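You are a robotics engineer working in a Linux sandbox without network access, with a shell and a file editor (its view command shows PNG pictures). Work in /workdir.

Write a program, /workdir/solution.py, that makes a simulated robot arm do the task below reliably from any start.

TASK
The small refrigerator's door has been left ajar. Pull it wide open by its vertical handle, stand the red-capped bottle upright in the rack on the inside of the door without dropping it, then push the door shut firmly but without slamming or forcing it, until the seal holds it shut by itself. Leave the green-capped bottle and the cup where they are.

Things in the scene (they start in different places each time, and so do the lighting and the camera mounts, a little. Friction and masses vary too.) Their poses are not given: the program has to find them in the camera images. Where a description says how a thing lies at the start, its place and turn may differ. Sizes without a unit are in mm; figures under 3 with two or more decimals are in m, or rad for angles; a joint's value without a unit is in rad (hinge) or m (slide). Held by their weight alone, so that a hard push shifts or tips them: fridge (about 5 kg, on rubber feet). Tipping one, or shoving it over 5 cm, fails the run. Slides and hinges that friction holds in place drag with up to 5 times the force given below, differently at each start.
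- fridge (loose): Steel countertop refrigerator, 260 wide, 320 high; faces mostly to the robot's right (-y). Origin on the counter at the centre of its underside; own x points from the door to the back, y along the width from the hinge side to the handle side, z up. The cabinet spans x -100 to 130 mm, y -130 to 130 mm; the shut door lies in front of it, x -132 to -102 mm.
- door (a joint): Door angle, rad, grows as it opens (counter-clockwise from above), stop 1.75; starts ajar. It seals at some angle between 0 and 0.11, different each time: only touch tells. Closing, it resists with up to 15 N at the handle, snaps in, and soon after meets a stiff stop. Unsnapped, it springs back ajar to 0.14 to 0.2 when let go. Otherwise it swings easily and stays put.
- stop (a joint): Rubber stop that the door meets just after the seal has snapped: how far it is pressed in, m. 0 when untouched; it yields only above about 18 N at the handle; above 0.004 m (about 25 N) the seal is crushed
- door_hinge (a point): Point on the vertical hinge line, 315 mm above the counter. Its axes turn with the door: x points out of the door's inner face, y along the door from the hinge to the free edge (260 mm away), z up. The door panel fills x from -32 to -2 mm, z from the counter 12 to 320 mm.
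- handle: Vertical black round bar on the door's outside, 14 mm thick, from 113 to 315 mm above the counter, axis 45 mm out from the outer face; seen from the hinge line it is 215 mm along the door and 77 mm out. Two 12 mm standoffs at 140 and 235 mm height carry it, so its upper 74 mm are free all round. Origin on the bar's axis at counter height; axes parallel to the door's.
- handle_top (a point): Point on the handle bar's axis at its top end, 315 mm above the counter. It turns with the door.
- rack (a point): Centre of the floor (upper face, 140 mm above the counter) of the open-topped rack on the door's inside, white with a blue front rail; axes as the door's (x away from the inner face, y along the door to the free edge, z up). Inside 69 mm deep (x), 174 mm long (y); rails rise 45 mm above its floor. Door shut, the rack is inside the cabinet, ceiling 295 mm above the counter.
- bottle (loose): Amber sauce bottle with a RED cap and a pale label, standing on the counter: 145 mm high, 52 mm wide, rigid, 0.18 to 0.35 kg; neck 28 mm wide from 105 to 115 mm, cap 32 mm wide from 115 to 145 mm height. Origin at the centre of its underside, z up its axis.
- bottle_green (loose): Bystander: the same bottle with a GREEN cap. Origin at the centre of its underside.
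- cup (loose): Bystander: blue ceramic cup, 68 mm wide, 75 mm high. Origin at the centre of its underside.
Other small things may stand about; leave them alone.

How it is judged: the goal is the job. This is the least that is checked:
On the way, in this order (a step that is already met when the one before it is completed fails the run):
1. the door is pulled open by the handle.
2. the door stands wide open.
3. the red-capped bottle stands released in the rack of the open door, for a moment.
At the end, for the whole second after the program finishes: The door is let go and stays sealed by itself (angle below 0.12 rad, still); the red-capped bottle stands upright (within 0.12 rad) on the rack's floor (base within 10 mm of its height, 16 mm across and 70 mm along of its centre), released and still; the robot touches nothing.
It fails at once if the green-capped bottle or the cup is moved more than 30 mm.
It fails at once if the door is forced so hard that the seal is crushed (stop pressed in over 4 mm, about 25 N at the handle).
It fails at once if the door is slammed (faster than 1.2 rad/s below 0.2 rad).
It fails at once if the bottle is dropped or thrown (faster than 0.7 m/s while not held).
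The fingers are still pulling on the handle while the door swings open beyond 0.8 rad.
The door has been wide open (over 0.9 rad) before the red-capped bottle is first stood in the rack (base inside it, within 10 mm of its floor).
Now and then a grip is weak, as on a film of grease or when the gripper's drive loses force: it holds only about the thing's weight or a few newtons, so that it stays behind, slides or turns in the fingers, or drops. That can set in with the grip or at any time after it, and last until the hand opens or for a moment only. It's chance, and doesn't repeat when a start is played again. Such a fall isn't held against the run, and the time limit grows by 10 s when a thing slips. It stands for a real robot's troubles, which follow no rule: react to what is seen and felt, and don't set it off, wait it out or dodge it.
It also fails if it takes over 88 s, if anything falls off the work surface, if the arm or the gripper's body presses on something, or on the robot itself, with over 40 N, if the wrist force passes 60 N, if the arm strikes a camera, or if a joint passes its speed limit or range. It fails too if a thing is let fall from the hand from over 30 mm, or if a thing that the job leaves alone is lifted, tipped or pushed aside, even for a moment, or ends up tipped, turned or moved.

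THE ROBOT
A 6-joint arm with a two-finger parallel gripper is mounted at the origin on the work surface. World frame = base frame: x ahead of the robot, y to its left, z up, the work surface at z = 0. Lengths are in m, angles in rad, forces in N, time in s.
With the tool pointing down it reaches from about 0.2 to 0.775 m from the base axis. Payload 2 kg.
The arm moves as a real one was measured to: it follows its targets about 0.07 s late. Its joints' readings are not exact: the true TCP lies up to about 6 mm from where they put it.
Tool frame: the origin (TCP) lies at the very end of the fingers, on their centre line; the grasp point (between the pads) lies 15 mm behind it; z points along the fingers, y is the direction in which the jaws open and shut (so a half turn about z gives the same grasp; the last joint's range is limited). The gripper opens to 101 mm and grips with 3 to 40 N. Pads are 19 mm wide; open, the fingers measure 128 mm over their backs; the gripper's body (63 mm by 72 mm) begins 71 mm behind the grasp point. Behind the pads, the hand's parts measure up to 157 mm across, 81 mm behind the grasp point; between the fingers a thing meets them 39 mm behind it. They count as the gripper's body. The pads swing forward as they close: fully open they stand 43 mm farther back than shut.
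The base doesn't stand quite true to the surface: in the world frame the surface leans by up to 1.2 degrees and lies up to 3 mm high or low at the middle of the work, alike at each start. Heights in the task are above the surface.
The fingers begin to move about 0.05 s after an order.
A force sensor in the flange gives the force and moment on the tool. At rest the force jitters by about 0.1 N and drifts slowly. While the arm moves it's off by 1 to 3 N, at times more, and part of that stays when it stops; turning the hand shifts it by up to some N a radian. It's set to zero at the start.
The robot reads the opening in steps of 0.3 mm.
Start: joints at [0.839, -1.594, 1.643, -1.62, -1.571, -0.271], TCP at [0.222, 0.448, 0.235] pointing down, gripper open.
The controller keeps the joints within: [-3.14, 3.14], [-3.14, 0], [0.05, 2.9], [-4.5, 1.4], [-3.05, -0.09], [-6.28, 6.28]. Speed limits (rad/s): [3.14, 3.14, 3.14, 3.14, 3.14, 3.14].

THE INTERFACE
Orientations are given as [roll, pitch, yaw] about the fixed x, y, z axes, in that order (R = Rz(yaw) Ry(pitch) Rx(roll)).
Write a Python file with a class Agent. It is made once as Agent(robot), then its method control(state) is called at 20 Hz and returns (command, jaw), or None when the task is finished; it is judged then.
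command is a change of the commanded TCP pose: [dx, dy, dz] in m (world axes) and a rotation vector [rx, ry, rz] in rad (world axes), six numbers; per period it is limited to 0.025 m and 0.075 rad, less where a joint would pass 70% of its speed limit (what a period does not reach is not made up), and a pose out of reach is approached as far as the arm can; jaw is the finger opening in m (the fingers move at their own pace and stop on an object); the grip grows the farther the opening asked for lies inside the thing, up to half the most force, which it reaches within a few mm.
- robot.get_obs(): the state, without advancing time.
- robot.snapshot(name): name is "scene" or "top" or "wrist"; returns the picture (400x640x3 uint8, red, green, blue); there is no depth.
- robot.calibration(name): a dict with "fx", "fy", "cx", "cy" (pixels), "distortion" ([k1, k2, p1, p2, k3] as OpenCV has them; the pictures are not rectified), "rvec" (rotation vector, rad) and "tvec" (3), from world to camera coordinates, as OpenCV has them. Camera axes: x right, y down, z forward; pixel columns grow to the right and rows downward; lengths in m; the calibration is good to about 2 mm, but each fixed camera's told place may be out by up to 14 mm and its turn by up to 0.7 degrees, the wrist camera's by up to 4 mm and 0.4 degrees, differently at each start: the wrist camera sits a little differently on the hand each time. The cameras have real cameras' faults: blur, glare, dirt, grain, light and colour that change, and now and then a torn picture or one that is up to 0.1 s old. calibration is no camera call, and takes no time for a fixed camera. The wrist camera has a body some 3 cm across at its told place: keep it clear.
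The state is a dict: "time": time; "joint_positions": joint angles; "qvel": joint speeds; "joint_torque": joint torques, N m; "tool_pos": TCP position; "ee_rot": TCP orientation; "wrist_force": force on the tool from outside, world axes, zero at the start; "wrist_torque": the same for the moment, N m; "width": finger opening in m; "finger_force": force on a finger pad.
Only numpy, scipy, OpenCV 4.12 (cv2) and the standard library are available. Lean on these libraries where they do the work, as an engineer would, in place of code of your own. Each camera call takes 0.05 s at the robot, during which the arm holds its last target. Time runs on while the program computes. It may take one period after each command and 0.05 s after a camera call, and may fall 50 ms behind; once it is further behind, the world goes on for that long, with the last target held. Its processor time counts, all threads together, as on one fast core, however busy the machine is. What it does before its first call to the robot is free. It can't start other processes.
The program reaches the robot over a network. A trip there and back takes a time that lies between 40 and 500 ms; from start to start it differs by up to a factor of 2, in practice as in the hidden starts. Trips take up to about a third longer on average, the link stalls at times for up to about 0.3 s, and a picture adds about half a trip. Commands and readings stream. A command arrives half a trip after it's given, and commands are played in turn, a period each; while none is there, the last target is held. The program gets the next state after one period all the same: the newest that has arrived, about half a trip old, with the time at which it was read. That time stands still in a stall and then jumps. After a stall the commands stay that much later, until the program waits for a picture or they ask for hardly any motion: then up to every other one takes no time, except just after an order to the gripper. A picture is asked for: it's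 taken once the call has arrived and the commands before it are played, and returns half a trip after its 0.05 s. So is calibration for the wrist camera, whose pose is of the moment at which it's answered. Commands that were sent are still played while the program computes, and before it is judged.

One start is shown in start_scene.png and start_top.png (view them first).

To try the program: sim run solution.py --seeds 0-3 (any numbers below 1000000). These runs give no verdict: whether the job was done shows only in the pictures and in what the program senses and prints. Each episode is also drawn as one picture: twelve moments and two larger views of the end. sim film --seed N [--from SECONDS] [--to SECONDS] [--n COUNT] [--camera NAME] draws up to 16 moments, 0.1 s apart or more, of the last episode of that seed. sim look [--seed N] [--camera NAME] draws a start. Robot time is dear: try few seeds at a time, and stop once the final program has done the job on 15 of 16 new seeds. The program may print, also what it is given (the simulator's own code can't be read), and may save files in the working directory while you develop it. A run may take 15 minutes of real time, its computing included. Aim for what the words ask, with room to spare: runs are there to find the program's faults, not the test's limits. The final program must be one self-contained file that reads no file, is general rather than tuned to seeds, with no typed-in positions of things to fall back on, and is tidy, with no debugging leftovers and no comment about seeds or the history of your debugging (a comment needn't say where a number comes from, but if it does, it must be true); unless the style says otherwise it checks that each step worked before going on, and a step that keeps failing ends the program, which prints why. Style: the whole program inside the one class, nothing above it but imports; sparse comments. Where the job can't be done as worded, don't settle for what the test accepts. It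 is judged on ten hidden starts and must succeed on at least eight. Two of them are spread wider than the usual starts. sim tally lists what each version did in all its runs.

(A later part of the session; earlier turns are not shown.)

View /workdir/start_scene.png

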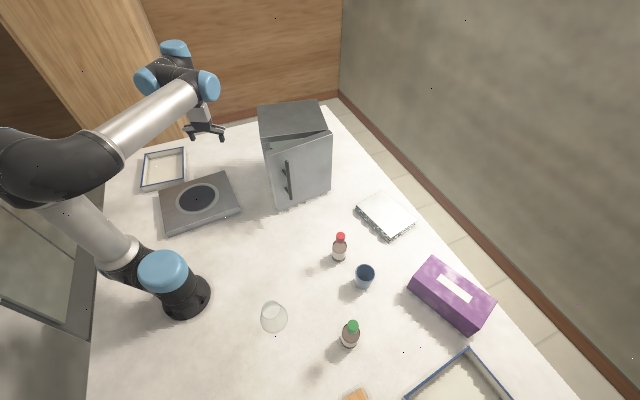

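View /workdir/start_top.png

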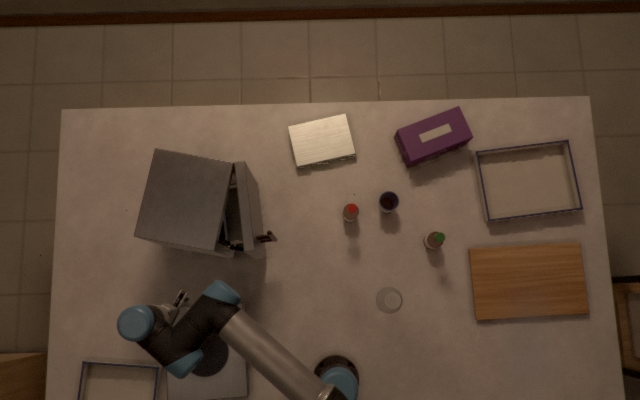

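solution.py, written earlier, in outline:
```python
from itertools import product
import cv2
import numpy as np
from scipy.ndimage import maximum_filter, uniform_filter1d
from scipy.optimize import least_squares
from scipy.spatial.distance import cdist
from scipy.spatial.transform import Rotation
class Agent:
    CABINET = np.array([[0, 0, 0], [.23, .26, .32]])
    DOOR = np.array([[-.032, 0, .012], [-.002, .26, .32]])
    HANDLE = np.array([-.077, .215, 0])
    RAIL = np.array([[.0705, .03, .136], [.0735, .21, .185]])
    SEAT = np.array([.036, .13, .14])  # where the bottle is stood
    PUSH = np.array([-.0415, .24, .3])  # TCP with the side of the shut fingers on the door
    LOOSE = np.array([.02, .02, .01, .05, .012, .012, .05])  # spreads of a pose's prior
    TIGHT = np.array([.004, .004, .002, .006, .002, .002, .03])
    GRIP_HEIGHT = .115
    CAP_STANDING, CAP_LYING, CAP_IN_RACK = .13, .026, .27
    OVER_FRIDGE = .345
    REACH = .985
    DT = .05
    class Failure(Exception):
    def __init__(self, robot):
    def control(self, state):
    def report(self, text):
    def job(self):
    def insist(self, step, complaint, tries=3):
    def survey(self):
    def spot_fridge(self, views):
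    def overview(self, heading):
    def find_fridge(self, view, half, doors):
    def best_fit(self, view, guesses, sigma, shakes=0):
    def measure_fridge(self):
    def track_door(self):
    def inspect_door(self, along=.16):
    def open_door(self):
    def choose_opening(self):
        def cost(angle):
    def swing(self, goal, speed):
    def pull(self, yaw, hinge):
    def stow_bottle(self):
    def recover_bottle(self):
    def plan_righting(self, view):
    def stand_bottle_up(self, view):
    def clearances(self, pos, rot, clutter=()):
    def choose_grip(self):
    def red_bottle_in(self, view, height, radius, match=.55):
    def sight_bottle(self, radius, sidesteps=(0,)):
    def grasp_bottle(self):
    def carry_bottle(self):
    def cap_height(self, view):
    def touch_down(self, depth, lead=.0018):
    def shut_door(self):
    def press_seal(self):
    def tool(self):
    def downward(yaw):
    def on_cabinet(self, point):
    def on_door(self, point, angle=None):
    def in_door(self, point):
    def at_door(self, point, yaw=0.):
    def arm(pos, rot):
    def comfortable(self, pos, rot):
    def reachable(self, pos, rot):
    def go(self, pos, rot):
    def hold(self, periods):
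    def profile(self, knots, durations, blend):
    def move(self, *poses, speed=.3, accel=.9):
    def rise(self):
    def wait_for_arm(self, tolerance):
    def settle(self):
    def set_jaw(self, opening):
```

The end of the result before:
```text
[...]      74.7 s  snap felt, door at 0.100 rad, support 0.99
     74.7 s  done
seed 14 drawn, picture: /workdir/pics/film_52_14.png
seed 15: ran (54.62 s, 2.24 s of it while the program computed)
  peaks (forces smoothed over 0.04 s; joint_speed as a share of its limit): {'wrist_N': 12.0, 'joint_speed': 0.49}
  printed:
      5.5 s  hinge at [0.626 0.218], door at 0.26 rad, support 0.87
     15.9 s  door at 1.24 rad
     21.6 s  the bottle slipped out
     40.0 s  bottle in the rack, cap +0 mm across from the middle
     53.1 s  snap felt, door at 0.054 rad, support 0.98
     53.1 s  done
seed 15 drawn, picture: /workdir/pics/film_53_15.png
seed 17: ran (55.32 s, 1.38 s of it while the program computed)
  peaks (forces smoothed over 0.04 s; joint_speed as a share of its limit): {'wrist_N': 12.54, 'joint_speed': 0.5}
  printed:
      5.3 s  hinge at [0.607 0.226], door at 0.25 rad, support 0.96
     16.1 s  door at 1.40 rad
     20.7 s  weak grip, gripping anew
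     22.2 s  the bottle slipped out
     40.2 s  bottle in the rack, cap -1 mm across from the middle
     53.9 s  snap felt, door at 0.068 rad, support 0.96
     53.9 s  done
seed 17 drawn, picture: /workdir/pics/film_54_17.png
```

```bash
cd /workdir && awk 'length>120' solution.py; python3 -c "import solution"; wc -l solution.py; cat solution.py | head -480
```

```bash
cd /workdir && tail -n +481 solution.py
```

```text
        return np.array([pan, lift, elbow, pitch, -np.arccos(rot[:, 2] @ lateral), roll]), np.hypot(r, h) / (upper + fore)
914 solution.py
from itertools import product

import cv2
import numpy as np
from scipy.ndimage import maximum_filter, uniform_filter1d
from scipy.optimize import least_squares
from scipy.spatial.distance import cdist
from scipy.spatial.transform import Rotation


class Agent:
    # A fridge pose is: hinge foot x, y, z, yaw, lean about x and y, door angle.
    # Its parts are given from the hinge foot, in the cabinet's or the door's axes.
    CABINET = np.array([[0, 0, 0], [.23, .26, .32]])
    DOOR = np.array([[-.032, 0, .012], [-.002, .26, .32]])
    HANDLE = np.array([-.077, .215, 0])
    RAIL = np.array([[.0705, .03, .136], [.0735, .21, .185]])
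    SEAT = np.array([.036, .13, .14])  # where the bottle is stood
    PUSH = np.array([-.0415, .24, .3])  # TCP with the side of the shut fingers on the door
    LOOSE = np.array([.02, .02, .01, .05, .012, .012, .05])  # spreads of a pose's prior
    TIGHT = np.array([.004, .004, .002, .006, .002, .002, .03])
    GRIP_HEIGHT = .115
    CAP_STANDING, CAP_LYING, CAP_IN_RACK = .13, .026, .27
    OVER_FRIDGE = .345
    REACH = .985
    DT = .05

    class Failure(Exception):
        pass

    def __init__(self, robot):
        cv2.setNumThreads(1)
        self.robot = robot
        self.mount = np.zeros(6)
        self.jaw = .101
        self.steps = self.job()

    def control(self, state):
        self.state = state
        try:
            return next(self.steps, None)
        except self.Failure as why:
            self.report(f"gave up: {why}")
            return None

    def report(self, text):
        print(f"{self.state['time']:5.1f} s  {text}")

    def job(self):
        self.rot, self.pos = self.tool()
        self.survey()
        yield from self.rise()
        yield from self.insist(self.measure_fridge, "the fridge cannot be made out")
        yield from self.insist(self.open_door, "the door does not open")
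        yield from self.insist(self.stow_bottle, "the bottle does not get into the rack", tries=4)
        self.push_limit = 16.
        yield from self.insist(self.shut_door, "the door does not seal")
        self.report("done")

    def insist(self, step, complaint, tries=3):
        for _ in range(tries):
            if (yield from step()):
                return
        raise self.Failure(complaint)

    # ---- finding the fridge

    def survey(self):
        self.cal = {name: self.robot.calibration(name) for name in ("top", "scene", "wrist")}
        self.cal_tool = self.tool()
        top, scene = self.look("top"), self.look("scene")
        self.fridge = self.spot_fridge([top, scene])
        self.bottle = self.triangulate_cap([top, scene], "red", self.CAP_STANDING)[1]
        self.green = self.triangulate_cap([top, scene], "green", self.CAP_STANDING)[1]
        self.lost = False
        if self.bottle is None:
            raise self.Failure("no red cap in sight")

    def spot_fridge(self, views):
        return self.search_fridge(views, (.6, .2), .3, .004, np.pi / 2 + np.arange(-.8, .81, .035), (.1, .8))

    def overview(self, heading):
        target = self.on_cabinet(np.array([.07, .15, .32]) + .06 * np.array(heading))
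        yield from self.aim(self.on_cabinet((.04, .2, .7)), target, self.frame(self.fridge) @ heading)
        return self.look("wrist")

    def find_fridge(self, view, half, doors):
        yaws = self.fridge[3] + np.arange(-.15, .151, .015)
        pose = self.search_fridge([view], self.fridge[:2], half, .003, yaws, doors, self.fridge[2])
        pose[4:6] = self.fridge[4:6]
        return self.best_fit(view, [pose, self.fridge], self.LOOSE, shakes=10)

    def best_fit(self, view, guesses, sigma, shakes=0):
        """Fit from each guess, then from shaken copies of the best, to get clear of look-alike edges."""
        fits = [self.fit_fridge([view], guess, sigma) for guess in guesses]
        for shake in np.random.default_rng(0).normal(size=(shakes, 7)) * [.004, .004, .003, .02, 0, 0, .025]:
            pose, support = max(fits, key=lambda fit: fit[1])
            if support > .9:
                break
            start = pose + shake
            start[4:6] = guesses[0][4:6]
            fits.append(self.fit_fridge([view], guesses[0], sigma, start=start, reaches=(5, 3, 2)))
        return max(fits, key=lambda fit: fit[1])

    def measure_fridge(self):
        """Two views a quarter turn apart give the fridge's pose and the wrist camera's true place."""
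        first = yield from self.overview((1, 0, 0))
        self.fridge, support = self.find_fridge(first, .06, (.1, .8))
        second = yield from self.overview((0, -1, 0))
        fits = []
        for guess in (self.fridge, self.find_fridge(second, .03, (.1, .8))[0]):
            level = guess * [1, 1, 1, 1, 0, 0, 1]
            fit = self.fit_fridge([first, second], level, self.LOOSE, [.003] * 3 + [.005] * 3,
                                  start=np.r_[guess, self.mount], reaches=(7, 5, 3, 2))
            fits.append((*fit, self.mount))
            self.mount = np.zeros(6)
        self.fridge, support, self.mount = max(fits, key=lambda fit: fit[1])
        self.report(f"hinge at {self.fridge[:2].round(3)}, door at {self.fridge[6]:.2f} rad, support {support:.2f}")
        if support < .45:
            self.mount = np.zeros(6)
            self.fridge = self.spot_fridge([first, second, self.look("scene")])
        return support >= .45

    def track_door(self):
        """Update the fridge's pose from the wrist camera; the door is searched for if it is not where expected."""
        for _ in range(3):
            view = self.look("wrist")
            pose, support = self.best_fit(view, [self.fridge], self.TIGHT, shakes=4)
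            if support < .55:
                angles = np.arange(.05, 1.8, .015)
                scores = self.outline_score(view, self.fridge[:2], .006, .003, self.fridge[2] + .32, self.DOOR,
                                            self.fridge[3] + angles)
                guess = np.r_[self.fridge[:6], angles[scores.max((1, 2)).argmax()]]
                pose, support = self.best_fit(view, [pose, guess], 2 * self.TIGHT, shakes=4)
            if support > .4:
                self.fridge = pose
                return view, True
        return view, False

    def inspect_door(self, along=.16):
        yield from self.move(self.at_door([-.04, along, .37]))
        yield from self.settle()
        view, seen = self.track_door()
        if not seen:
            self.fridge, support = self.find_fridge((yield from self.overview((1, 0, 0))), .04, (0, 1.75))
            if support < .4:
                raise self.Failure("lost sight of the door")
        return view

    # ---- opening

    def open_door(self):
        self.jaw = .044
        grip, yaw = self.HANDLE + [0, 0, .283], -np.pi / 2
        yield from self.move(self.at_door(grip + [0, .025, .06], yaw))
        yield from self.settle()
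        hinge = self.fridge[:2]
        self.track_door()
        yield from self.move(self.at_door(grip + [0, 0, .055], yaw))
        yield from self.settle()
        blocked = self.force_above(12)
        clear = yield from self.unless(blocked, self.move(self.at_door(grip, yaw), speed=.08), self.settle())
        if clear:
            yield from self.set_jaw(.0133)
            if self.state["finger_force"] > 1:
                strained = self.force_above(22)
                yield from self.unless(lambda: strained() or self.state["finger_force"] < .1,
                                       self.pull(yaw, (hinge + self.fridge[:2]) / 2))
                yield from self.wait_for_arm(.004)
            yield from self.set_jaw(.044)
        yield from self.rise()
        yield from self.inspect_door()
        self.report(f"door at {self.fridge[6]:.2f} rad")
        return self.fridge[6] > 1.05

    def choose_opening(self):
        def cost(angle):
            room = np.linalg.norm((self.on_door([-.017, .26, 0], angle) - self.bottle)[:2])
            stretch = self.arm(self.on_door(self.HANDLE + [0, 0, self.OVER_FRIDGE], angle), self.downward(0))[1]
            return abs(angle - 1.4) + 20 * max(0, .12 - room) + 100 * max(0, stretch - self.REACH)
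        return min(np.arange(1.14, 1.63, .02), key=cost)

    def swing(self, goal, speed):
        """Advance the door angle of the fridge pose, one period at a time."""
        for angle in self.profile([self.fridge[6], goal], [abs(goal - self.fridge[6]) / speed], .8):
            self.fridge[6] = angle[0]
            yield

    def pull(self, yaw, hinge):
        """Follow the handle's arc about hinge, giving way to forces along the door."""
        self.fridge[:2] = hinge
        point = self.in_door(self.pos)
        rest = self.state["wrist_force"] @ self.rot[:, 0]
        give = 0.
        for _ in self.swing(self.choose_opening(), .4):
            load = rest - self.state["wrist_force"] @ self.tool()[0][:, 0]
            give = np.clip(give + .0004 * self.DT * (load - np.clip(load, -3, 3)), -.006, .006)
            yield from self.go(*self.at_door(point + [0, give, 0], yaw))

    # ---- the bottle

    def stow_bottle(self):
        placed = False
        if self.lost:
            yield from self.recover_bottle()
        if not self.lost and (yield from self.grasp_bottle()):
            placed = yield from self.unless(lambda: self.state["width"] < .024, self.carry_bottle())
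            if not placed:
                self.report("the bottle slipped out")
            yield from self.set_jaw(.056)
        yield from self.rise()
        for along in (.16, .09, .22) if placed else (.16,):
            view = yield from self.inspect_door(along)
            caps = self.find_caps(view, "red", self.CAP_IN_RACK, self.on_door(self.SEAT * [1, 1, 0]), .09, match=.65)
            if caps:
                across = (self.in_door(caps[0][1]) - self.SEAT)[0]
                self.report(f"bottle in the rack, cap {1000 * across:+.0f} mm across from the middle")
                if abs(across) > .017:
                    raise self.Failure("the bottle leans on the rack's rail")
                return True
        views = [view, self.look("top"), self.look("scene")]
        guesses = [self.triangulate_cap(views, "red", height) for height in (self.CAP_STANDING, self.CAP_LYING)]
        self.bottle, self.lost = max([(0, self.bottle)] + guesses, key=lambda guess: guess[0])[1], True
        return False

    def recover_bottle(self):
        """Two wrist pictures agree on the cap's place only at its true height, and only once it has stopped rolling."""
        up = self.frame(self.fridge)[:, 2]
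        for _ in range(4):
            if np.hypot(*self.bottle[:2]) < .2:
                raise self.Failure("the bottle has come to lie too near the robot")
            above = self.bottle + self.OVER_FRIDGE * up + .03 * np.r_[self.bottle[:2], 0] / np.hypot(*self.bottle[:2])
            views = []
            for side in (.05, -.05):
                yield from self.move((above + side * self.rot[:, 1], self.rot))
                yield from self.settle()
                views.append(self.look("wrist"))
            for height in (self.CAP_STANDING, self.CAP_LYING):
                feet = [self.red_bottle_in(view, height, .15, match=.45) for view in views]
                seen = [foot for foot in feet if foot is not None]
                if len(seen) == 2 and np.linalg.norm(seen[0] - seen[1]) < .01:
                    self.bottle = np.mean(seen, axis=0)
                    self.lost = height == self.CAP_LYING and not (yield from self.stand_bottle_up(views[1]))
                    return
            if not seen:
                return
            self.bottle = seen[-1]

    def plan_righting(self, view):
        """The roomiest way to hold the fallen bottle's cap and tip it upright over the rim of its base."""
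        up = self.frame(self.fridge)[:, 2]
        cap = self.bottle + self.CAP_LYING * up
        axis, clutter = self.bottle_axis(view, cap), self.blue_things(view)
        side, rim = np.cross(axis, up), cap - .13 * axis - .026 * up
        options = []
        for lean, swivel, flip in product((.5, .35, .65, .8), (0, .6, -.6, 1.2, -1.2), (1, -1)):
            grip = cv2.Rodrigues(-lean * side)[0] @ np.c_[flip * axis, flip * side, -up]
            turns = [(u, cv2.Rodrigues(u * u * swivel * up)[0] @ cv2.Rodrigues(u * np.pi / 2 * side)[0])
                     for u in np.linspace(0, 1, 9)]
            path = [(rim + turn @ (cap - rim + .01 * grip[:, 2]) + .006 * u * up, turn @ grip) for u, turn in turns]
            lifts = [(pos + height * up, rot) for pos, rot in (path[0], path[-1]) for height in (.07, .14)]
            rolls = np.unwrap([self.state["joint_positions"][5]] + [self.arm(*pose)[0][5] for pose in path])
            if (abs(rolls[1] - rolls[0]) < 2.2 and np.abs(rolls).max() < 5.8
                    and all(self.comfortable(*pose) for pose in path + lifts)):
                options.append((min(self.clearances(*pose, clutter).min() for pose in path + lifts), path))
        room, path = max(options, key=lambda option: min(option[0], .025), default=(-1, None))
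        if room < 0:
            raise self.Failure("the fallen bottle lies where the hand cannot get at it")
        return path

    def stand_bottle_up(self, view):
        path, up = self.plan_righting(view), self.frame(self.fridge)[:, 2]
        (start, grip), (end, last) = path[0], path[-1]
        self.report("standing the fallen bottle up")
        self.jaw, righted = .048, False
        yield from self.move((start + self.OVER_FRIDGE * up, grip))
        yield from self.settle()
        yield from self.move((start + .2 * up, grip), (start + .085 * up, grip))
        yield from self.settle()
        yield from self.touch_down(.084, lead=.004)
        if np.linalg.norm(self.pos - start) < .008:
            yield from self.set_jaw(.015)
            righted = yield from self.unless(lambda: self.state["width"] < .024, self.move(*path[1:], speed=.2),
                                             self.settle(), self.touch_down(.015))
            self.bottle = end - .01 * last[:, 2] - .136 * up
            yield from self.set_jaw(.06)
        yield from self.rise()
        yield from self.settle()
        # Upright again, the hand's yaw is the first joint's angle less the last's; unwind it in two halves.
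        yaw = self.state["joint_positions"][0] - self.state["joint_positions"][5]
        for yaw in np.linspace(yaw, self.fridge[3] + self.fridge[6], 3)[1:]:
            yield from self.move((self.pos, self.downward(yaw)))
        yield from self.settle()
        return righted

    def clearances(self, pos, rot, clutter=()):
        """Rough gaps from the hand, its camera and the wrist to the counter and the things on it."""
        balls = np.array([[0, .03, -.015, .016], [0, -.03, -.015, .016], [0, .042, -.06, .022], [0, -.042, -.06, .022],
                          [0, 0, -.11, .045], [0, 0, -.18, .045], [0, 0, -.25, .06], [0, 0, -.33, .1],
                          [.081, .013, -.174, .025]])
        centres, radii = pos + balls[:, :3] @ rot.T, balls[:, 3]
        rack = np.array([[0, .03, .13], [.075, .235, .2]])
        handle = self.HANDLE + [[-.007, -.007, .11], [.045, .007, .315]]
        gaps = [(centres[:, 2] - radii)[4:] - .05]
        if len(clutter):
            apart = cdist(centres[:, :2], clutter[:, :2]).min(1)
            gaps.append(np.hypot(apart, np.maximum(centres[:, 2] - .085, 0)) - radii)
        for box, on_door in ((self.CABINET, 0), (self.DOOR, 1), (rack, 1), (handle, 1)):
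            local = (centres - self.fridge[:3]) @ self.frame(self.fridge, self.fridge[6] * on_door)
            gaps.append(np.linalg.norm(local - np.clip(local, *box), axis=1) - radii)
        if self.green is not None:
            apart = np.linalg.norm((centres - self.green)[:, :2], axis=1)
            gaps.append(np.hypot(apart, np.maximum(centres[:, 2] - .12, 0)) - .033 - radii)
        return np.concatenate(gaps)

    def choose_grip(self):
        """The upright hand's orientation at the cap: near the one needed at the rack, but clear of the neighbours."""
        options = []
        for turn in np.arange(-1.6, 2.1, .1):
            rot = self.at_door(self.SEAT, turn)[1]
            gaps = self.clearances(self.bottle - self.GRIP_HEIGHT * rot[:, 2], rot)
            options.append((abs(turn) + 100 * np.maximum(.04 - gaps, 0).sum(), gaps.min(), rot))
        _, room, rot = min(options, key=lambda option: option[0])
        if room < -.012:
            raise self.Failure("the bottle stands where the hand cannot get at it")
        return rot

    def red_bottle_in(self, view, height, radius, match=.55):
        for score, foot in self.find_caps(view, "red", height, self.bottle, radius, match):
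            if score > .02 and (self.green is None or np.linalg.norm(foot - self.green) > .04):
                return foot
        return None

    def sight_bottle(self, radius, sidesteps=(0,)):
        """Update the bottle's place from the wrist camera; a sidestep moves the cap out of glare or dirt."""
        start = self.pos
        for sidestep in sidesteps:
            if sidestep:
                yield from self.move((start + sidestep * self.rot[:, 1], self.rot))
            yield from self.settle()
            foot = self.red_bottle_in(self.look("wrist"), self.CAP_STANDING, radius)
            if foot is not None:
                self.bottle = foot
                return True
        return False

    def grasp_bottle(self):
        self.jaw = .06
        up, rot = self.frame(self.fridge)[:, 2], self.choose_grip()
        yield from self.move((self.bottle + self.OVER_FRIDGE * up - .03 * rot[:, 0], rot))
        if not (yield from self.sight_bottle(.08, (0, .07, -.07))):
            return False
        rot = self.choose_grip()
        yield from self.move((self.bottle + self.OVER_FRIDGE * up, rot), (self.bottle + .18 * up, rot))
        yield from self.sight_bottle(.015)
        blocked = self.force_above(8)
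        descent = self.move((self.bottle + .165 * up, rot), (self.bottle + self.GRIP_HEIGHT * up, rot), speed=.08)
        if (yield from self.unless(blocked, descent, self.settle())):
            for _ in range(3):
                yield from self.set_jaw(.015)
                self.gripped_at = self.cap_height(self.look("wrist"))
                if not .026 < self.state["width"] < .036:
                    break
                if self.state["finger_force"] > 14:
                    return True
                self.report("weak grip, gripping anew")
                yield from self.set_jaw(.05)
        yield from self.set_jaw(.06)
        return False

    def carry_bottle(self):
        seat = self.SEAT + [0, 0, self.GRIP_HEIGHT]
        lifted = self.pos - .225 * self.rot[:, 2]
        path = [(lifted, self.rot)]
        here = self.in_door(lifted)
        if here[0] < .08:
            path += [(self.on_door([here[0], max(here[1], .33), here[2]]), self.rot),
                     (self.on_door([.08, np.clip(here[1], .33, .38), here[2]]), self.rot)]
        yield from self.move(*path, self.at_door(seat + [.002, 0, .08]), accel=.7)
        yield from self.settle()
        view = self.look("wrist")
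        pose, support = self.fit_fridge([view], self.fridge, self.TIGHT / 2, reaches=(5, 3, 2))
        if support > .5:
            self.fridge = pose
        slid = np.clip(self.gripped_at - self.cap_height(view), 0, .03)
        seat[2] += slid
        for shift in (0, -.006, .005):
            spot = seat + [shift, 0, 0]
            yield from self.move(self.at_door(spot + [0, 0, .058]))
            yield from self.settle()
            yield from self.touch_down(.046, lead=.005)
            yield from self.touch_down(self.in_door(self.pos)[2] - spot[2] + slid + .016)
            if self.in_door(self.pos)[2] < spot[2] + .03:
                return
        raise self.Failure("the bottle keeps catching on the rack")

    def cap_height(self, view):
        """Height of the held cap's middle above the fingertips, taking it to lie on the tool's axis."""
        rot, pos = view["tool"]
        u, v = self.project(view, pos - .014 * rot[:, 2]).astype(int)
        patch = self.purity(view, "red")[v - 60:v + 45, u - 30:u + 31]
        rows, cols = np.nonzero(patch > .6 * np.percentile(patch, 88))
        eye, direction = self.ray(view, (cols.mean() + u - 30, rows.mean() + v - 60) if len(rows) else (u, v))
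        return -(eye - pos + direction * ((pos - eye) @ rot[:, 0]) / (direction @ rot[:, 0])) @ rot[:, 2]

    def touch_down(self, depth, lead=.0018):
        """Creep down until the load is borne, commanding at most lead beyond the last position read."""
        yield from self.hold(2)
        rest, start, down = self.state["wrist_force"], self.pos, -self.frame(self.fridge)[:, 2]
        while (self.pos - start) @ down < depth:
            if (rest - self.state["wrist_force"]) @ down > 4:
                yield from self.move((self.state["tool_pos"], self.rot))
                break
            ahead = (self.pos - self.state["tool_pos"]) @ down
            yield from self.go(self.pos + np.clip(lead - ahead, .00005, .3 * lead) * down, self.rot)
        yield from self.wait_for_arm(.002)

    # ---- shutting

    def shut_door(self):
        self.jaw = 0.
        yield from self.move(self.at_door(self.PUSH + [-.012, 0, .048]))
        yield from self.settle()
        descent = self.move(self.at_door(self.PUSH + [-.012, 0, 0]), speed=.08)
        if not (yield from self.unless(self.force_above(12), descent)):
            yield from self.rise()
            yield from self.inspect_door()
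            return False
        self.fridge[6] += .012 / self.PUSH[1]
        if self.fridge[6] > .3:
            arc = (order for _ in self.swing(.23, .5) for order in self.go(*self.at_door(self.PUSH)))
            yield from self.unless(self.force_above(25), arc)
        yield from self.wait_for_arm(.002)
        snapped = yield from self.press_seal()
        yield from self.move((self.pos - .015 * self.rot[:, 0], self.rot), speed=.08)
        yield from self.move((self.pos - .06 * self.rot[:, 2], self.rot))
        self.jaw = .101
        view = yield from self.overview((0, -1, 0))
        pose, support = self.find_fridge(view, .03, (-.02, .5))
        self.report(f"snap {'felt' if snapped else 'not felt'}, door at {pose[6]:.3f} rad, support {support:.2f}")
        if support < .45:
            return snapped
        self.fridge = pose
        self.push_limit = 18.
        return pose[6] < .125

    def press_seal(self):
        """Push until the force has risen, fallen with the snap, and risen again on the stop."""
        yield from self.hold(4)
        inward, rest = self.rot[:, 0], self.state["wrist_force"]
        forces, peak, valley, loaded_at = [0., 0.], 0., None, None
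        while self.fridge[6] > -.1:
            forces.append((rest - self.state["wrist_force"]) @ inward)
            force, travel = np.median(forces[-3:]), self.state["tool_pos"] @ inward
            peak = max(peak, force)
            if valley is not None:
                valley = min(valley, force)
                if force > valley + 4:
                    break
            elif peak - force > max(3, .4 * peak):
                valley = force
            if loaded_at is None and force > 6:
                loaded_at = travel
            if force > self.push_limit or (loaded_at is not None and valley is None and travel > loaded_at + .012):
                break
            lead, speed = (.006, .015) if self.fridge[6] > .165 else (.0025, .007)
            self.fridge[6] -= np.clip(lead - (self.pos @ inward - travel), .00003, speed * self.DT) / self.PUSH[1]
            yield from self.go(self.on_door(self.PUSH), self.rot)
        return valley is not None

    # ---- motion

    def tool(self):
        return Rotation.from_euler("xyz", self.state["ee_rot"]).as_matrix(), np.array(self.state["tool_pos"])

    @staticmethod
    def downward(yaw):
        return Rotation.from_euler("xyz", [np.pi, 0, yaw]).as_matrix()

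    def on_cabinet(self, point):
```

```text
        return self.on_door(point, 0.)

    def on_door(self, point, angle=None):
        return self.fridge[:3] + self.frame(self.fridge, self.fridge[6] if angle is None else angle) @ point

    def in_door(self, point):
        return (point - self.fridge[:3]) @ self.frame(self.fridge, self.fridge[6])

    def at_door(self, point, yaw=0.):
        return self.on_door(point), self.frame(self.fridge, self.fridge[6]) @ self.downward(yaw)

    @staticmethod
    def arm(pos, rot):
        """Joint angles for a tool pose (the last up to whole turns), and how far the arm is stretched (1: straight)."""
        upper, fore, offset = .425, .3922, .1333
        wrist = pos - .333 * rot[:, 2]
        pan = np.arctan2(wrist[1], wrist[0]) - np.arcsin(min(1, offset / np.hypot(*wrist[:2])))
        outward, lateral = np.array([np.cos(pan), np.sin(pan), 0]), np.array([-np.sin(pan), np.cos(pan), 0])
        link = np.cross(rot[:, 2], lateral)
        link /= np.linalg.norm(link)
        r, h = (wrist - .0997 * link) @ outward, wrist[2] - .0997 * link[2] - .1625
        elbow = np.arccos(np.clip((r * r + h * h - upper ** 2 - fore ** 2) / (2 * upper * fore), -1, 1))
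        lift = -np.arctan2(h, r) - np.arctan2(fore * np.sin(elbow), upper + fore * np.cos(elbow))
        pitch = -np.pi / 2 - np.arctan2(link[2], link @ outward) - lift - elbow
        roll = -np.arctan2(link @ rot[:, 1], link @ rot[:, 0])
        return np.array([pan, lift, elbow, pitch, -np.arccos(rot[:, 2] @ lateral), roll]), np.hypot(r, h) / (upper + fore)

    def comfortable(self, pos, rot):
        joints, stretch = self.arm(pos, rot)
        within = np.all((joints[1:5] > [-2.3, 0, -4.2, -2.75]) & (joints[1:5] < [-.15, 2.6, 1.1, -.4]))
        return within and stretch < self.REACH and np.hypot(*(pos - .333 * rot[:, 2])[:2]) > .24

    def reachable(self, pos, rot):
        for _ in range(6):
            excess = max(0, self.arm(pos, rot)[1] - self.REACH)
            pos = pos - excess * np.r_[pos[:2], 0] / np.hypot(*pos[:2])
        return pos

    def go(self, pos, rot):
        """Command a nearby pose, kept within reach and spread over more periods if a joint would be too fast."""
        pos = self.reachable(pos, rot)
        turns = np.diff(np.unwrap([self.arm(self.pos, self.rot)[0], self.arm(pos, rot)[0]], axis=0), axis=0)
        count = 1 + int(np.abs(turns).max() / .09)
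        step = np.r_[pos - self.pos, Rotation.from_matrix(rot @ self.rot.T).as_rotvec()] / count
        for _ in range(count):
            self.pos, self.rot = self.pos + step[:3], cv2.Rodrigues(step[3:])[0] @ self.rot
            yield step, self.jaw

    def hold(self, periods):
        for _ in range(periods):
            yield np.zeros(6), self.jaw

    def profile(self, knots, durations, blend):
        """One sample per period along straight legs, with starts, stops and corners rounded over blend seconds."""
        size = 2 * int(blend / self.DT / 2) + 1
        times = np.r_[0, np.cumsum(np.maximum(durations, self.DT))]
        t = self.DT * np.arange(1 - size // 2, np.ceil(times[-1] / self.DT) + size // 2 + 1)
        legs = np.transpose([np.interp(t, times, column) for column in np.reshape(knots, (len(knots), -1)).T])
        return uniform_filter1d(legs, size, axis=0, mode="nearest")

    def move(self, *poses, speed=.3, accel=.9):
        origin = self.rot
        knots = np.array([np.r_[pos, Rotation.from_matrix(rot @ origin.T).as_rotvec()]
                          for pos, rot in ((self.pos, origin), *poses)])
        lengths, angles = np.linalg.norm(np.diff(knots, axis=0).reshape(-1, 2, 3), axis=2).T
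        lengths = np.maximum(lengths, angles * speed / 1.25)
        speed = min(speed, np.sqrt(lengths.sum() * accel) + 1e-4)
        for knot in self.profile(knots, lengths / speed, speed / accel):
            yield from self.go(knot[:3], cv2.Rodrigues(knot[3:])[0] @ origin)

    def rise(self):
        up = self.frame(self.fridge)[:, 2]
        gain = self.OVER_FRIDGE - (self.pos - self.fridge[:3]) @ up
        if gain > 0:
            yield from self.move((self.pos + gain * up, self.rot))

    def wait_for_arm(self, tolerance):
        """Wait until the arm is at rest; tell whether that is at the commanded place."""
        still_since = None
        for _ in range(100):
            yield from self.hold(1)
            if np.abs(self.state["qvel"]).max() > .02:
                still_since = None
            elif np.linalg.norm(self.state["tool_pos"] - self.pos) < tolerance:
                return True
            elif still_since is None:
                still_since = self.state["time"]
            elif self.state["time"] - still_since > 1:
                break
        return False

    def settle(self):
        """Come to rest in free space, making up any motion that the controller has cut short."""
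        if not (yield from self.wait_for_arm(.001)):
            goal = self.pos, self.rot
            self.rot, self.pos = self.tool()
            yield from self.move(goal, speed=.1)
            if not (yield from self.wait_for_arm(.003)):
                raise self.Failure("the arm does not reach its target")

    def set_jaw(self, opening):
        closing, self.jaw = opening < self.state["width"], opening
        widths = {}
        for _ in range(60):
            yield from self.hold(1)
            widths[self.state["time"]] = width = self.state["width"]
            there = abs(width - opening) < .002 or (closing and self.state["finger_force"] > 1)
            if there and len(widths) > 2 and np.ptp(list(widths.values())[-3:]) < .0005:
                return

    def force_above(self, limit):
        rest = self.state["wrist_force"]
        return lambda: np.linalg.norm(self.state["wrist_force"] - rest) > limit

    @staticmethod
    def unless(trouble, *motions):
        """Run the motions in turn; break off and return False as soon as there is trouble."""
        for motion in motions:
            for order in motion:
                yield order
                if trouble():
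                    return False
        return True

    def aim(self, eye, target, heading):
        """Put the wrist camera at eye, with the fingers parallel to its line of sight to target."""
        z = (target - eye) / np.linalg.norm(target - eye)
        y = np.cross(z, heading) / np.linalg.norm(np.cross(z, heading))
        rot = np.c_[np.cross(y, z), y, z]
        offset = self.camera_pose(self.cal["wrist"], self.cal_tool)[1]
        yield from self.move((eye - rot @ offset, rot), speed=.35)
        yield from self.settle()

    # ---- cameras

    @staticmethod
    def camera_pose(cal, tool=None):
        rot = cv2.Rodrigues(np.asarray(cal["rvec"], float))[0].T
        pos = -rot @ cal["tvec"]
        return (rot, pos) if tool is None else (tool[0].T @ rot, tool[0].T @ (pos - tool[1]))

    def look(self, name):
        image, cal = self.robot.snapshot(name), self.cal[name]
        self.state = self.robot.get_obs()
        on_hand = name == "wrist"
        rot, pos = self.camera_pose(cal, self.cal_tool if on_hand else None)
        return dict(image=image, rot=rot, pos=pos, tool=self.tool() if on_hand else None,
                    tone=self.tone(image),
                    free=self.hand_mask(image.shape[:2]) if on_hand else np.ones(image.shape[:2], np.uint8),
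                    K=np.array([[cal["fx"], 0, cal["cx"]], [0, cal["fy"], cal["cy"]], [0, 0, 1]]),
                    dist=np.asarray(cal["distortion"], float))

    @staticmethod
    def tone(image):
        """Log brightness and two colour differences: steel and counter can be equally bright."""
        logs = np.log(cv2.GaussianBlur(image.astype(np.float32), (0, 0), .6) + 20)
        return cv2.transform(logs, np.array([[1 / 3, 1 / 3, 1 / 3], [.7, 0, -.7], [-.5, 1, -.5]]))

    def hand_mask(self, shape):
        """1 where the wrist camera sees past the hand and what it holds."""
        w = self.state["width"]
        tips, gap, links = 195 + 2600 * w * w, max(0, 800 * w - 20), 76 + 330 * w + 9000 * w * w
        half = np.array([(max(links, 150), 400), (links, 330), (links, tips + 20 + 2500 * w * w),
                         (45 + 700 * w, tips), (gap, tips), (gap, 262)])
        free = np.ones(shape, np.uint8)
        cv2.fillPoly(free, [np.int32(np.r_[half, half[::-1] * [-1, 1]] + [294, 0])], 0)
        if self.state["finger_force"] > 1:
            free[140:270, 260:345] = 0
        return free

    def camera(self, view, mount=None):
        if view["tool"] is None:
            return view["rot"], view["pos"]
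        mount = self.mount if mount is None else mount
        rot, pos = view["tool"]
        turn = cv2.Rodrigues(mount[3:])[0]
        return rot @ turn @ view["rot"], pos + rot @ (view["pos"] + mount[:3])

    def project(self, view, points, mount=None):
        rot, pos = self.camera(view, mount)
        local = np.maximum((points - pos) @ rot, [-np.inf, -np.inf, .01]).reshape(-1, 3)
        pixels = cv2.projectPoints(local, np.zeros(3), np.zeros(3), view["K"], view["dist"])[0] if len(local) else local
        return pixels.reshape(*points.shape[:-1], 2)

    def ray(self, view, pixel):
        rot, pos = self.camera(view)
        xy = cv2.undistortPoints(np.array([[pixel]], float), view["K"], view["dist"]).ravel()
        direction = rot @ np.r_[xy, 1]
        return pos, direction / np.linalg.norm(direction)

    @staticmethod
    def sample(image, pixels):
        flat = pixels.reshape(len(pixels), -1, 2).astype(np.float32)
        return cv2.remap(image, flat, None, cv2.INTER_LINEAR).reshape(pixels.shape[:-1] + image.shape[2:])

    # ---- fitting the fridge to pictures

    @staticmethod
    def frame(pose, angle=0.):
        lean = cv2.Rodrigues(np.array([pose[4], pose[5], 0.]))[0]
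        return lean @ cv2.Rodrigues(np.array([0., 0., pose[3] + angle]))[0]

    def place(self, pose, points, on_door):
        return pose[:3] + np.where(on_door, points @ self.frame(pose, pose[6]).T, points @ self.frame(pose).T)

    def outline_score(self, view, centre, half, step, height, box, yaws):
        """Edge support for a box's top outline, for every hinge position on a grid and every yaw."""
        n = int((half + .36) / step)
        axis = np.arange(-n, n + 1) * step
        gx, gy = np.meshgrid(axis + centre[0], axis + centre[1])
        pixels = self.project(view, np.dstack([gx, gy, np.full_like(gx, height)]))
        flat = cv2.GaussianBlur(self.sample(view["tone"], pixels)[..., 0], (0, 0), .6)
        seen = cv2.erode(self.sample(view["free"], pixels), np.ones((5, 5), np.uint8))
        dx, dy = (cv2.Sobel(flat, -1, *order) * seen / 8 for order in ((1, 0), (0, 1)))
        m = int(half / step)
        (x0, y0), (x1, y1) = box[:, :2]
        pieces = []
        for length, start, along_x, sides in ((x1 - x0, x0, True, (y0, y1)), (y1 - y0, y0, False, (x0, x1))):
            count = max(1, round(length / .03))
            for u in start + (np.arange(count) + .5) * length / count:
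                pieces += [(along_x, (u, side) if along_x else (side, u)) for side in sides]
        scores = np.zeros((len(yaws), 2 * m + 1, 2 * m + 1), np.float32)
        r = round(.015 / step)
        for score, yaw in zip(scores, yaws):
            c, s = float(np.cos(yaw)), float(np.sin(yaw))
            support = {}
            for along_x, (ux, uy) in ((True, (c, s)), (False, (-s, c))):
                line = np.zeros((2 * r + 1, 2 * r + 1), np.float32)
                cv2.line(line, (round(r - r * ux), round(r - r * uy)), (round(r + r * ux), round(r + r * uy)), 1)
                g = np.abs(cv2.filter2D(dy * ux - dx * uy, -1, line / line.sum()))
                support[along_x] = cv2.blur(g / (g + .03), (2, 2))
            for along_x, (x, y) in pieces:
                i, j = n + round((s * x + c * y) / step), n + round((c * x - s * y) / step)
                score += support[along_x][i - m:i + m + 1, j - m:j + m + 1]
        return scores

    def search_fridge(self, views, centre, half, step, yaws, doors, z=0.):
        """The pose whose top outline the views support most; several views may disagree by a few cells."""
        turn = yaws[1] - yaws[0]
        low, high = round(doors[0] / turn), round(doors[1] / turn)
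        headings, span = yaws[0] + turn * np.arange(low, len(yaws) + high), high - low + 1
        total = 0
        for view in views:
            cabinet = self.outline_score(view, centre, half, step, z + .32, self.CABINET, yaws)
            door = self.outline_score(view, centre, half, step, z + .32, self.DOOR, headings)
            score = np.array([cabinet[k] + door[k:k + span].max(0) for k in range(len(yaws))])
            total = total + (score if len(views) == 1 else maximum_filter(score, (3, 9, 9)) + .1 * score)
        k, i, j = np.unravel_index(total.argmax(), total.shape)
        angle = (low + door[k:k + span, i, j].argmax()) * turn
        m = total.shape[1] // 2
        return np.array([centre[0] + (j - m) * step, centre[1] + (i - m) * step, z, yaws[k], 0, 0, angle])

    def model_edges(self, view, pose):
        """Short visible pieces of the fridge's edges: their two ends, and whether they turn with the door."""
        eye = self.camera(view)[1]
        lines = []
        for box, on_door in ((self.CABINET, False), (self.DOOR, True), (self.RAIL, True)):
            local_eye = (eye - pose[:3]) @ self.frame(pose, pose[6] * on_door)
            (x0, y0, z0), (x1, y1, z1) = box + [[.0004, .0004, 0], [-.0004, -.0004, -.0004]]
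            ring = [(x0, y0), (x1, y0), (x1, y1), (x0, y1)]
            faces_eye = [local_eye[1] < y0, local_eye[0] > x1, local_eye[1] > y1, local_eye[0] < x0]
            for k in range(4):
                a, b = ring[k], ring[(k + 1) % 4]
                if box is self.RAIL:
                    height = z0 if faces_eye[k] else z1
                    lines += [((*a, height), (*b, height), True)] * (k % 2)
                    continue
                # A top edge with its face in sight is faint, and the ceiling and the gasket run close beside it.
                if not faces_eye[k] or k != (1 if on_door else 3):
                    lines.append(((*a, z1), (*b, z1), on_door))
                elif not on_door:
                    lines.append(((x0, y0 + .025, .295), (x0, y1 - .025, .295), False))
                if faces_eye[k] != faces_eye[k - 1] and not (on_door and faces_eye[1] and k in (1, 2)):
                    lines.append(((*a, z0 + .03), (*a, z1), on_door))
        knob = self.HANDLE + [0, 0, .308]
        sight = (eye - pose[:3]) @ self.frame(pose, pose[6]) - knob
        side = .007 * np.array([-sight[1], sight[0], 0]) / np.hypot(*sight[:2])
        lines += [(knob + sign * side - [0, 0, .185], knob + sign * side, True) for sign in (1, -1)]
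        crown = np.cross(sight / np.linalg.norm(sight), side)
        for a in np.linspace(0, np.pi, 7):
            point, tangent = knob + np.cos(a) * side + np.sin(a) * crown, np.cos(a) * crown - np.sin(a) * side
            lines.append((point - .5 * tangent, point + .5 * tangent, True))
        ends, flags = [], []
        for a, b, on_door in lines:
            count = max(1, round(np.linalg.norm(np.subtract(a, b)) / .02))
            knots = np.linspace(a, b, 2 * count + 3)[1:-1:2]
            ends.append(np.stack([knots[:-1], knots[1:]], 1))
            flags += [on_door] * count
        ends, flags = np.concatenate(ends), np.array(flags)[:, None, None]
        world = self.place(pose, ends, flags)
        pixels = self.project(view, world)
        keep = self.sample(view["free"], pixels).all(1) & (np.linalg.norm(pixels[:, 0] - pixels[:, 1], axis=1) > 1.2)
        keep &= ((pixels > 8) & (pixels < [632, 392])).all((1, 2))
        for box, angle in ((self.CABINET, 0.), (self.DOOR, pose[6])):
            rot = self.frame(pose, angle)
            start, sight = (world - pose[:3]) @ rot, (eye - world) @ rot
            t = ((box + [[.0015], [-.0015]])[:, None, None] - start) / sight
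            keep &= ~(np.maximum(t.min(0).max(-1), 0) < np.minimum(t.max(0).min(-1), 1)).any(1)
        return ends[keep], flags[keep], pixels[keep]

    def match_edges(self, view, pose, reach):
        ends, flags, pixels = self.model_edges(view, pose)
        if not len(ends):
            return ends[:, 0], flags[:, 0], np.zeros((0, 2)), np.zeros((0, 2)), np.zeros(0), np.zeros(0)
        along = pixels[:, 1] - pixels[:, 0]
        normal = along[:, ::-1] * [1, -1] / np.linalg.norm(along, axis=1, keepdims=True)
        offsets = np.arange(-reach - 2, reach + 2.1, .5)
        grid = (pixels[:, 0, None, None] + np.linspace(0, 1, 9)[:, None, None] * along[:, None, None]
                + offsets[:, None] * normal[:, None, None])
        slope = np.linalg.norm(np.gradient(self.sample(view["tone"], grid).mean(1), .5, axis=1), axis=2)
        slope = cv2.GaussianBlur(slope, (7, 1), 1.5)
        merit = np.sqrt(slope) * np.exp(-.5 * (offsets / (1.2 * reach)) ** 2)
        merit[:, 1:-1] *= (slope[:, 1:-1] >= slope[:, 2:]) & (slope[:, 1:-1] > slope[:, :-2])
        best = merit[:, 3:-3].argmax(1) + 3
        rows = np.arange(len(best))
        a, b, c = (slope[rows, best + k] for k in (-1, 0, 1))
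        shift = offsets[best] + .25 * (a - c) / np.minimum(a - 2 * b + c, -1e-6)
        size = np.clip(np.linalg.norm(along, axis=1) / 10, .3, 1)
        contrast = np.clip((b - .004) / .02, 0, 1) * (merit[rows, best] > 0)
        middle = self.project(view, self.place(pose, ends.mean(1), flags[:, 0]))
        found = middle + np.clip(shift, -reach - 2, reach + 2)[:, None] * normal
        return ends.mean(1), flags[:, 0], found, normal, contrast, size

    def fit_fridge(self, views, pose, sigma, mount_sigma=None, start=None, reaches=(7, 4, 2)):
        """Refine the pose, and optionally the wrist camera's mount, on image edges; also gives the edge support."""
        prior = np.r_[pose, self.mount] if mount_sigma is not None else pose
        sigma = np.r_[sigma, mount_sigma] if mount_sigma is not None else np.asarray(sigma)
        x = prior if start is None else start

        def errors(x):
            mount = x[7:] if len(x) > 7 else None
            return np.concatenate([(self.project(view, self.place(x[:7], points, flags), mount) - found) * normal
                                   for view, (points, flags, found, normal, _, _) in zip(views, matches)]).sum(1)

        def residuals(u):
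            e = errors(prior + u * sigma) / scale
            return np.r_[weight * scale * np.sign(e) * np.sqrt(np.log1p(e * e)), u]

        for reach in reaches:
            matches = [self.match_edges(view, x[:7], reach) for view in views]
            contrast, size = (np.concatenate([match[k] for match in matches]) for k in (4, 5))
            weight, scale = contrast * np.sqrt(size), reach / 3
            x = prior + sigma * least_squares(residuals, (x - prior) / sigma, method="lm", ftol=1e-4).x
            if len(x) > 7:
                self.mount = x[7:]
        good = (np.abs(errors(x)) < 1.5) & (contrast > .3)
        on_door = np.concatenate([m[1][:, 0] for m in matches])
        return x[:7], min(size[part & good].sum() / max(size[part].sum(), 5) for part in (on_door, ~on_door))

    # ---- bottles in pictures

    def at_height(self, view, pixel, height):
        eye, direction = self.ray(view, pixel)
        up = self.frame(self.fridge)[:, 2]
        return eye + direction * (height - (eye - self.fridge[:3]) @ up) / (direction @ up)

    def cap_outline(self, view, centre):
        a = np.linspace(0, 2 * np.pi, 20, endpoint=False)
        rims = np.concatenate([np.c_[.016 * np.cos(a), .016 * np.sin(a), np.full(20, z)] for z in (-.015, .015)])
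        return cv2.convexHull(self.project(view, centre + rims @ self.frame(self.fridge).T).astype(np.float32))

    @staticmethod
    def channels(view):
        """Red, green and blue, smoothed and white-balanced on the picture's brighter part."""
        image = cv2.GaussianBlur(cv2.medianBlur(view["image"], 3).astype(np.float32), (0, 0), .6)
        pixels = image[::4, ::4].reshape(-1, 3)
        white = np.median(pixels[pixels.min(1) >= np.percentile(pixels.min(1), 65)], axis=0) + 1
        return cv2.split(image * (white.mean() / white))

    def purity(self, view, colour):
        r, g, b = self.channels(view)
        excess = np.minimum(r - 2 * g + b, 1.3 * (r - b)) if colour == "red" else 1.5 * np.minimum(g - r, g - b)
        return excess / (r + g + b + 30)

    def find_caps(self, view, colour, height, near=None, radius=None, match=.45):
        """Caps of this colour whose size fits this height, best first: (score, point on the counter beneath)."""
        purity, lift = self.purity(view, colour), height * self.frame(self.fridge)[:, 2]
        found = []
        for level in (.025, .04, .06, .09, .13, .18, .24, .31, .4):
            mask = cv2.morphologyEx((purity > level).astype(np.uint8), cv2.MORPH_OPEN, np.ones((3, 3), np.uint8))
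            _, labels, stats, centres = cv2.connectedComponentsWithStats(mask)
            for k in np.flatnonzero((stats[:, 4] >= 20) & (stats[:, 4] < 4000)):
                cap = self.at_height(view, centres[k], height)
                wanted = .2 < np.hypot(*cap[:2]) < .85 if near is None else np.linalg.norm(cap - lift - near) < radius
                if not wanted:
                    continue
                m = cv2.moments(self.cap_outline(view, cap))
                cap = 2 * cap - self.at_height(view, (m["m10"] / m["m00"], m["m01"] / m["m00"]), height)
                model = np.zeros(mask.shape, np.uint8)
                inside = cv2.fillConvexPoly(model, np.int32(self.cap_outline(view, cap) * 16), 1, shift=4) > 0
                common = np.count_nonzero(labels[inside] == k)
                overlap = common / (stats[k, 4] + np.count_nonzero(inside) - common)
                if overlap > match:
                    found.append((overlap ** 2 * np.median(purity[inside]), cap - lift))
        best = []
        for cap in sorted(found, key=lambda cap: -cap[0]):
            if all(np.linalg.norm(cap[1] - other[1]) > .03 for other in best):
                best.append(cap)
        return best

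    def triangulate_cap(self, views, colour, height):
        """The cap at this height that the views agree on most: (score, point on the counter beneath)."""
        sightings = [self.find_caps(view, colour, height) for view in views]
        best = (0, None)
        for _, point in sum(sightings, []):
            votes = [max(((score * np.exp(-np.sum((other - point) ** 2) / .05 ** 2), other) for score, other in caps),
                         key=lambda vote: vote[0]) for caps in sightings if caps]
            weights, points = zip(*votes)
            if sum(weights) > best[0]:
                best = sum(weights), np.average(points, axis=0, weights=weights)
        return best

    def blue_things(self, view):
        """Points of the cup and of other bluish things on the counter."""
        r, g, b = self.channels(view)
        blue = np.uint8(b - np.minimum(r, g) > .12 * (r + g + b + 30)) * view["free"]
        rows, cols = np.nonzero(cv2.morphologyEx(blue, cv2.MORPH_OPEN, np.ones((5, 5), np.uint8))[::4, ::4])
        return np.array([self.at_height(view, (4 * u, 4 * v), .06) for u, v in zip(cols, rows)])

    def bottle_axis(self, view, cap):
        """Direction from base to cap of a lying bottle: the one that lays its amber parts on amber."""
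        r, g, b = self.channels(view)
        amber = (r - (g + b) / 2) / (r + g + b + 30)
        level, angles = self.frame(self.fridge), np.arange(0, 2 * np.pi, .03)
        axes = np.c_[np.cos(angles), np.sin(angles), 0 * angles] @ level.T
        sides = np.cross(axes, level[:, 2])

        def mean_over(offsets, rise):
            along, across = np.meshgrid([.03, .036, .042, .048, .12, .126], offsets)
            points = cap - along.reshape(-1, 1, 1) * axes + across.reshape(-1, 1, 1) * sides + rise * level[:, 2]
            return self.sample(amber, self.project(view, points)).mean(0)

        score = mean_over(np.linspace(-.022, .022, 9), .01) - mean_over([-.038, -.032, .032, .038], 0)
        return axes[uniform_filter1d(score, 5, mode="wrap").argmax()]
```

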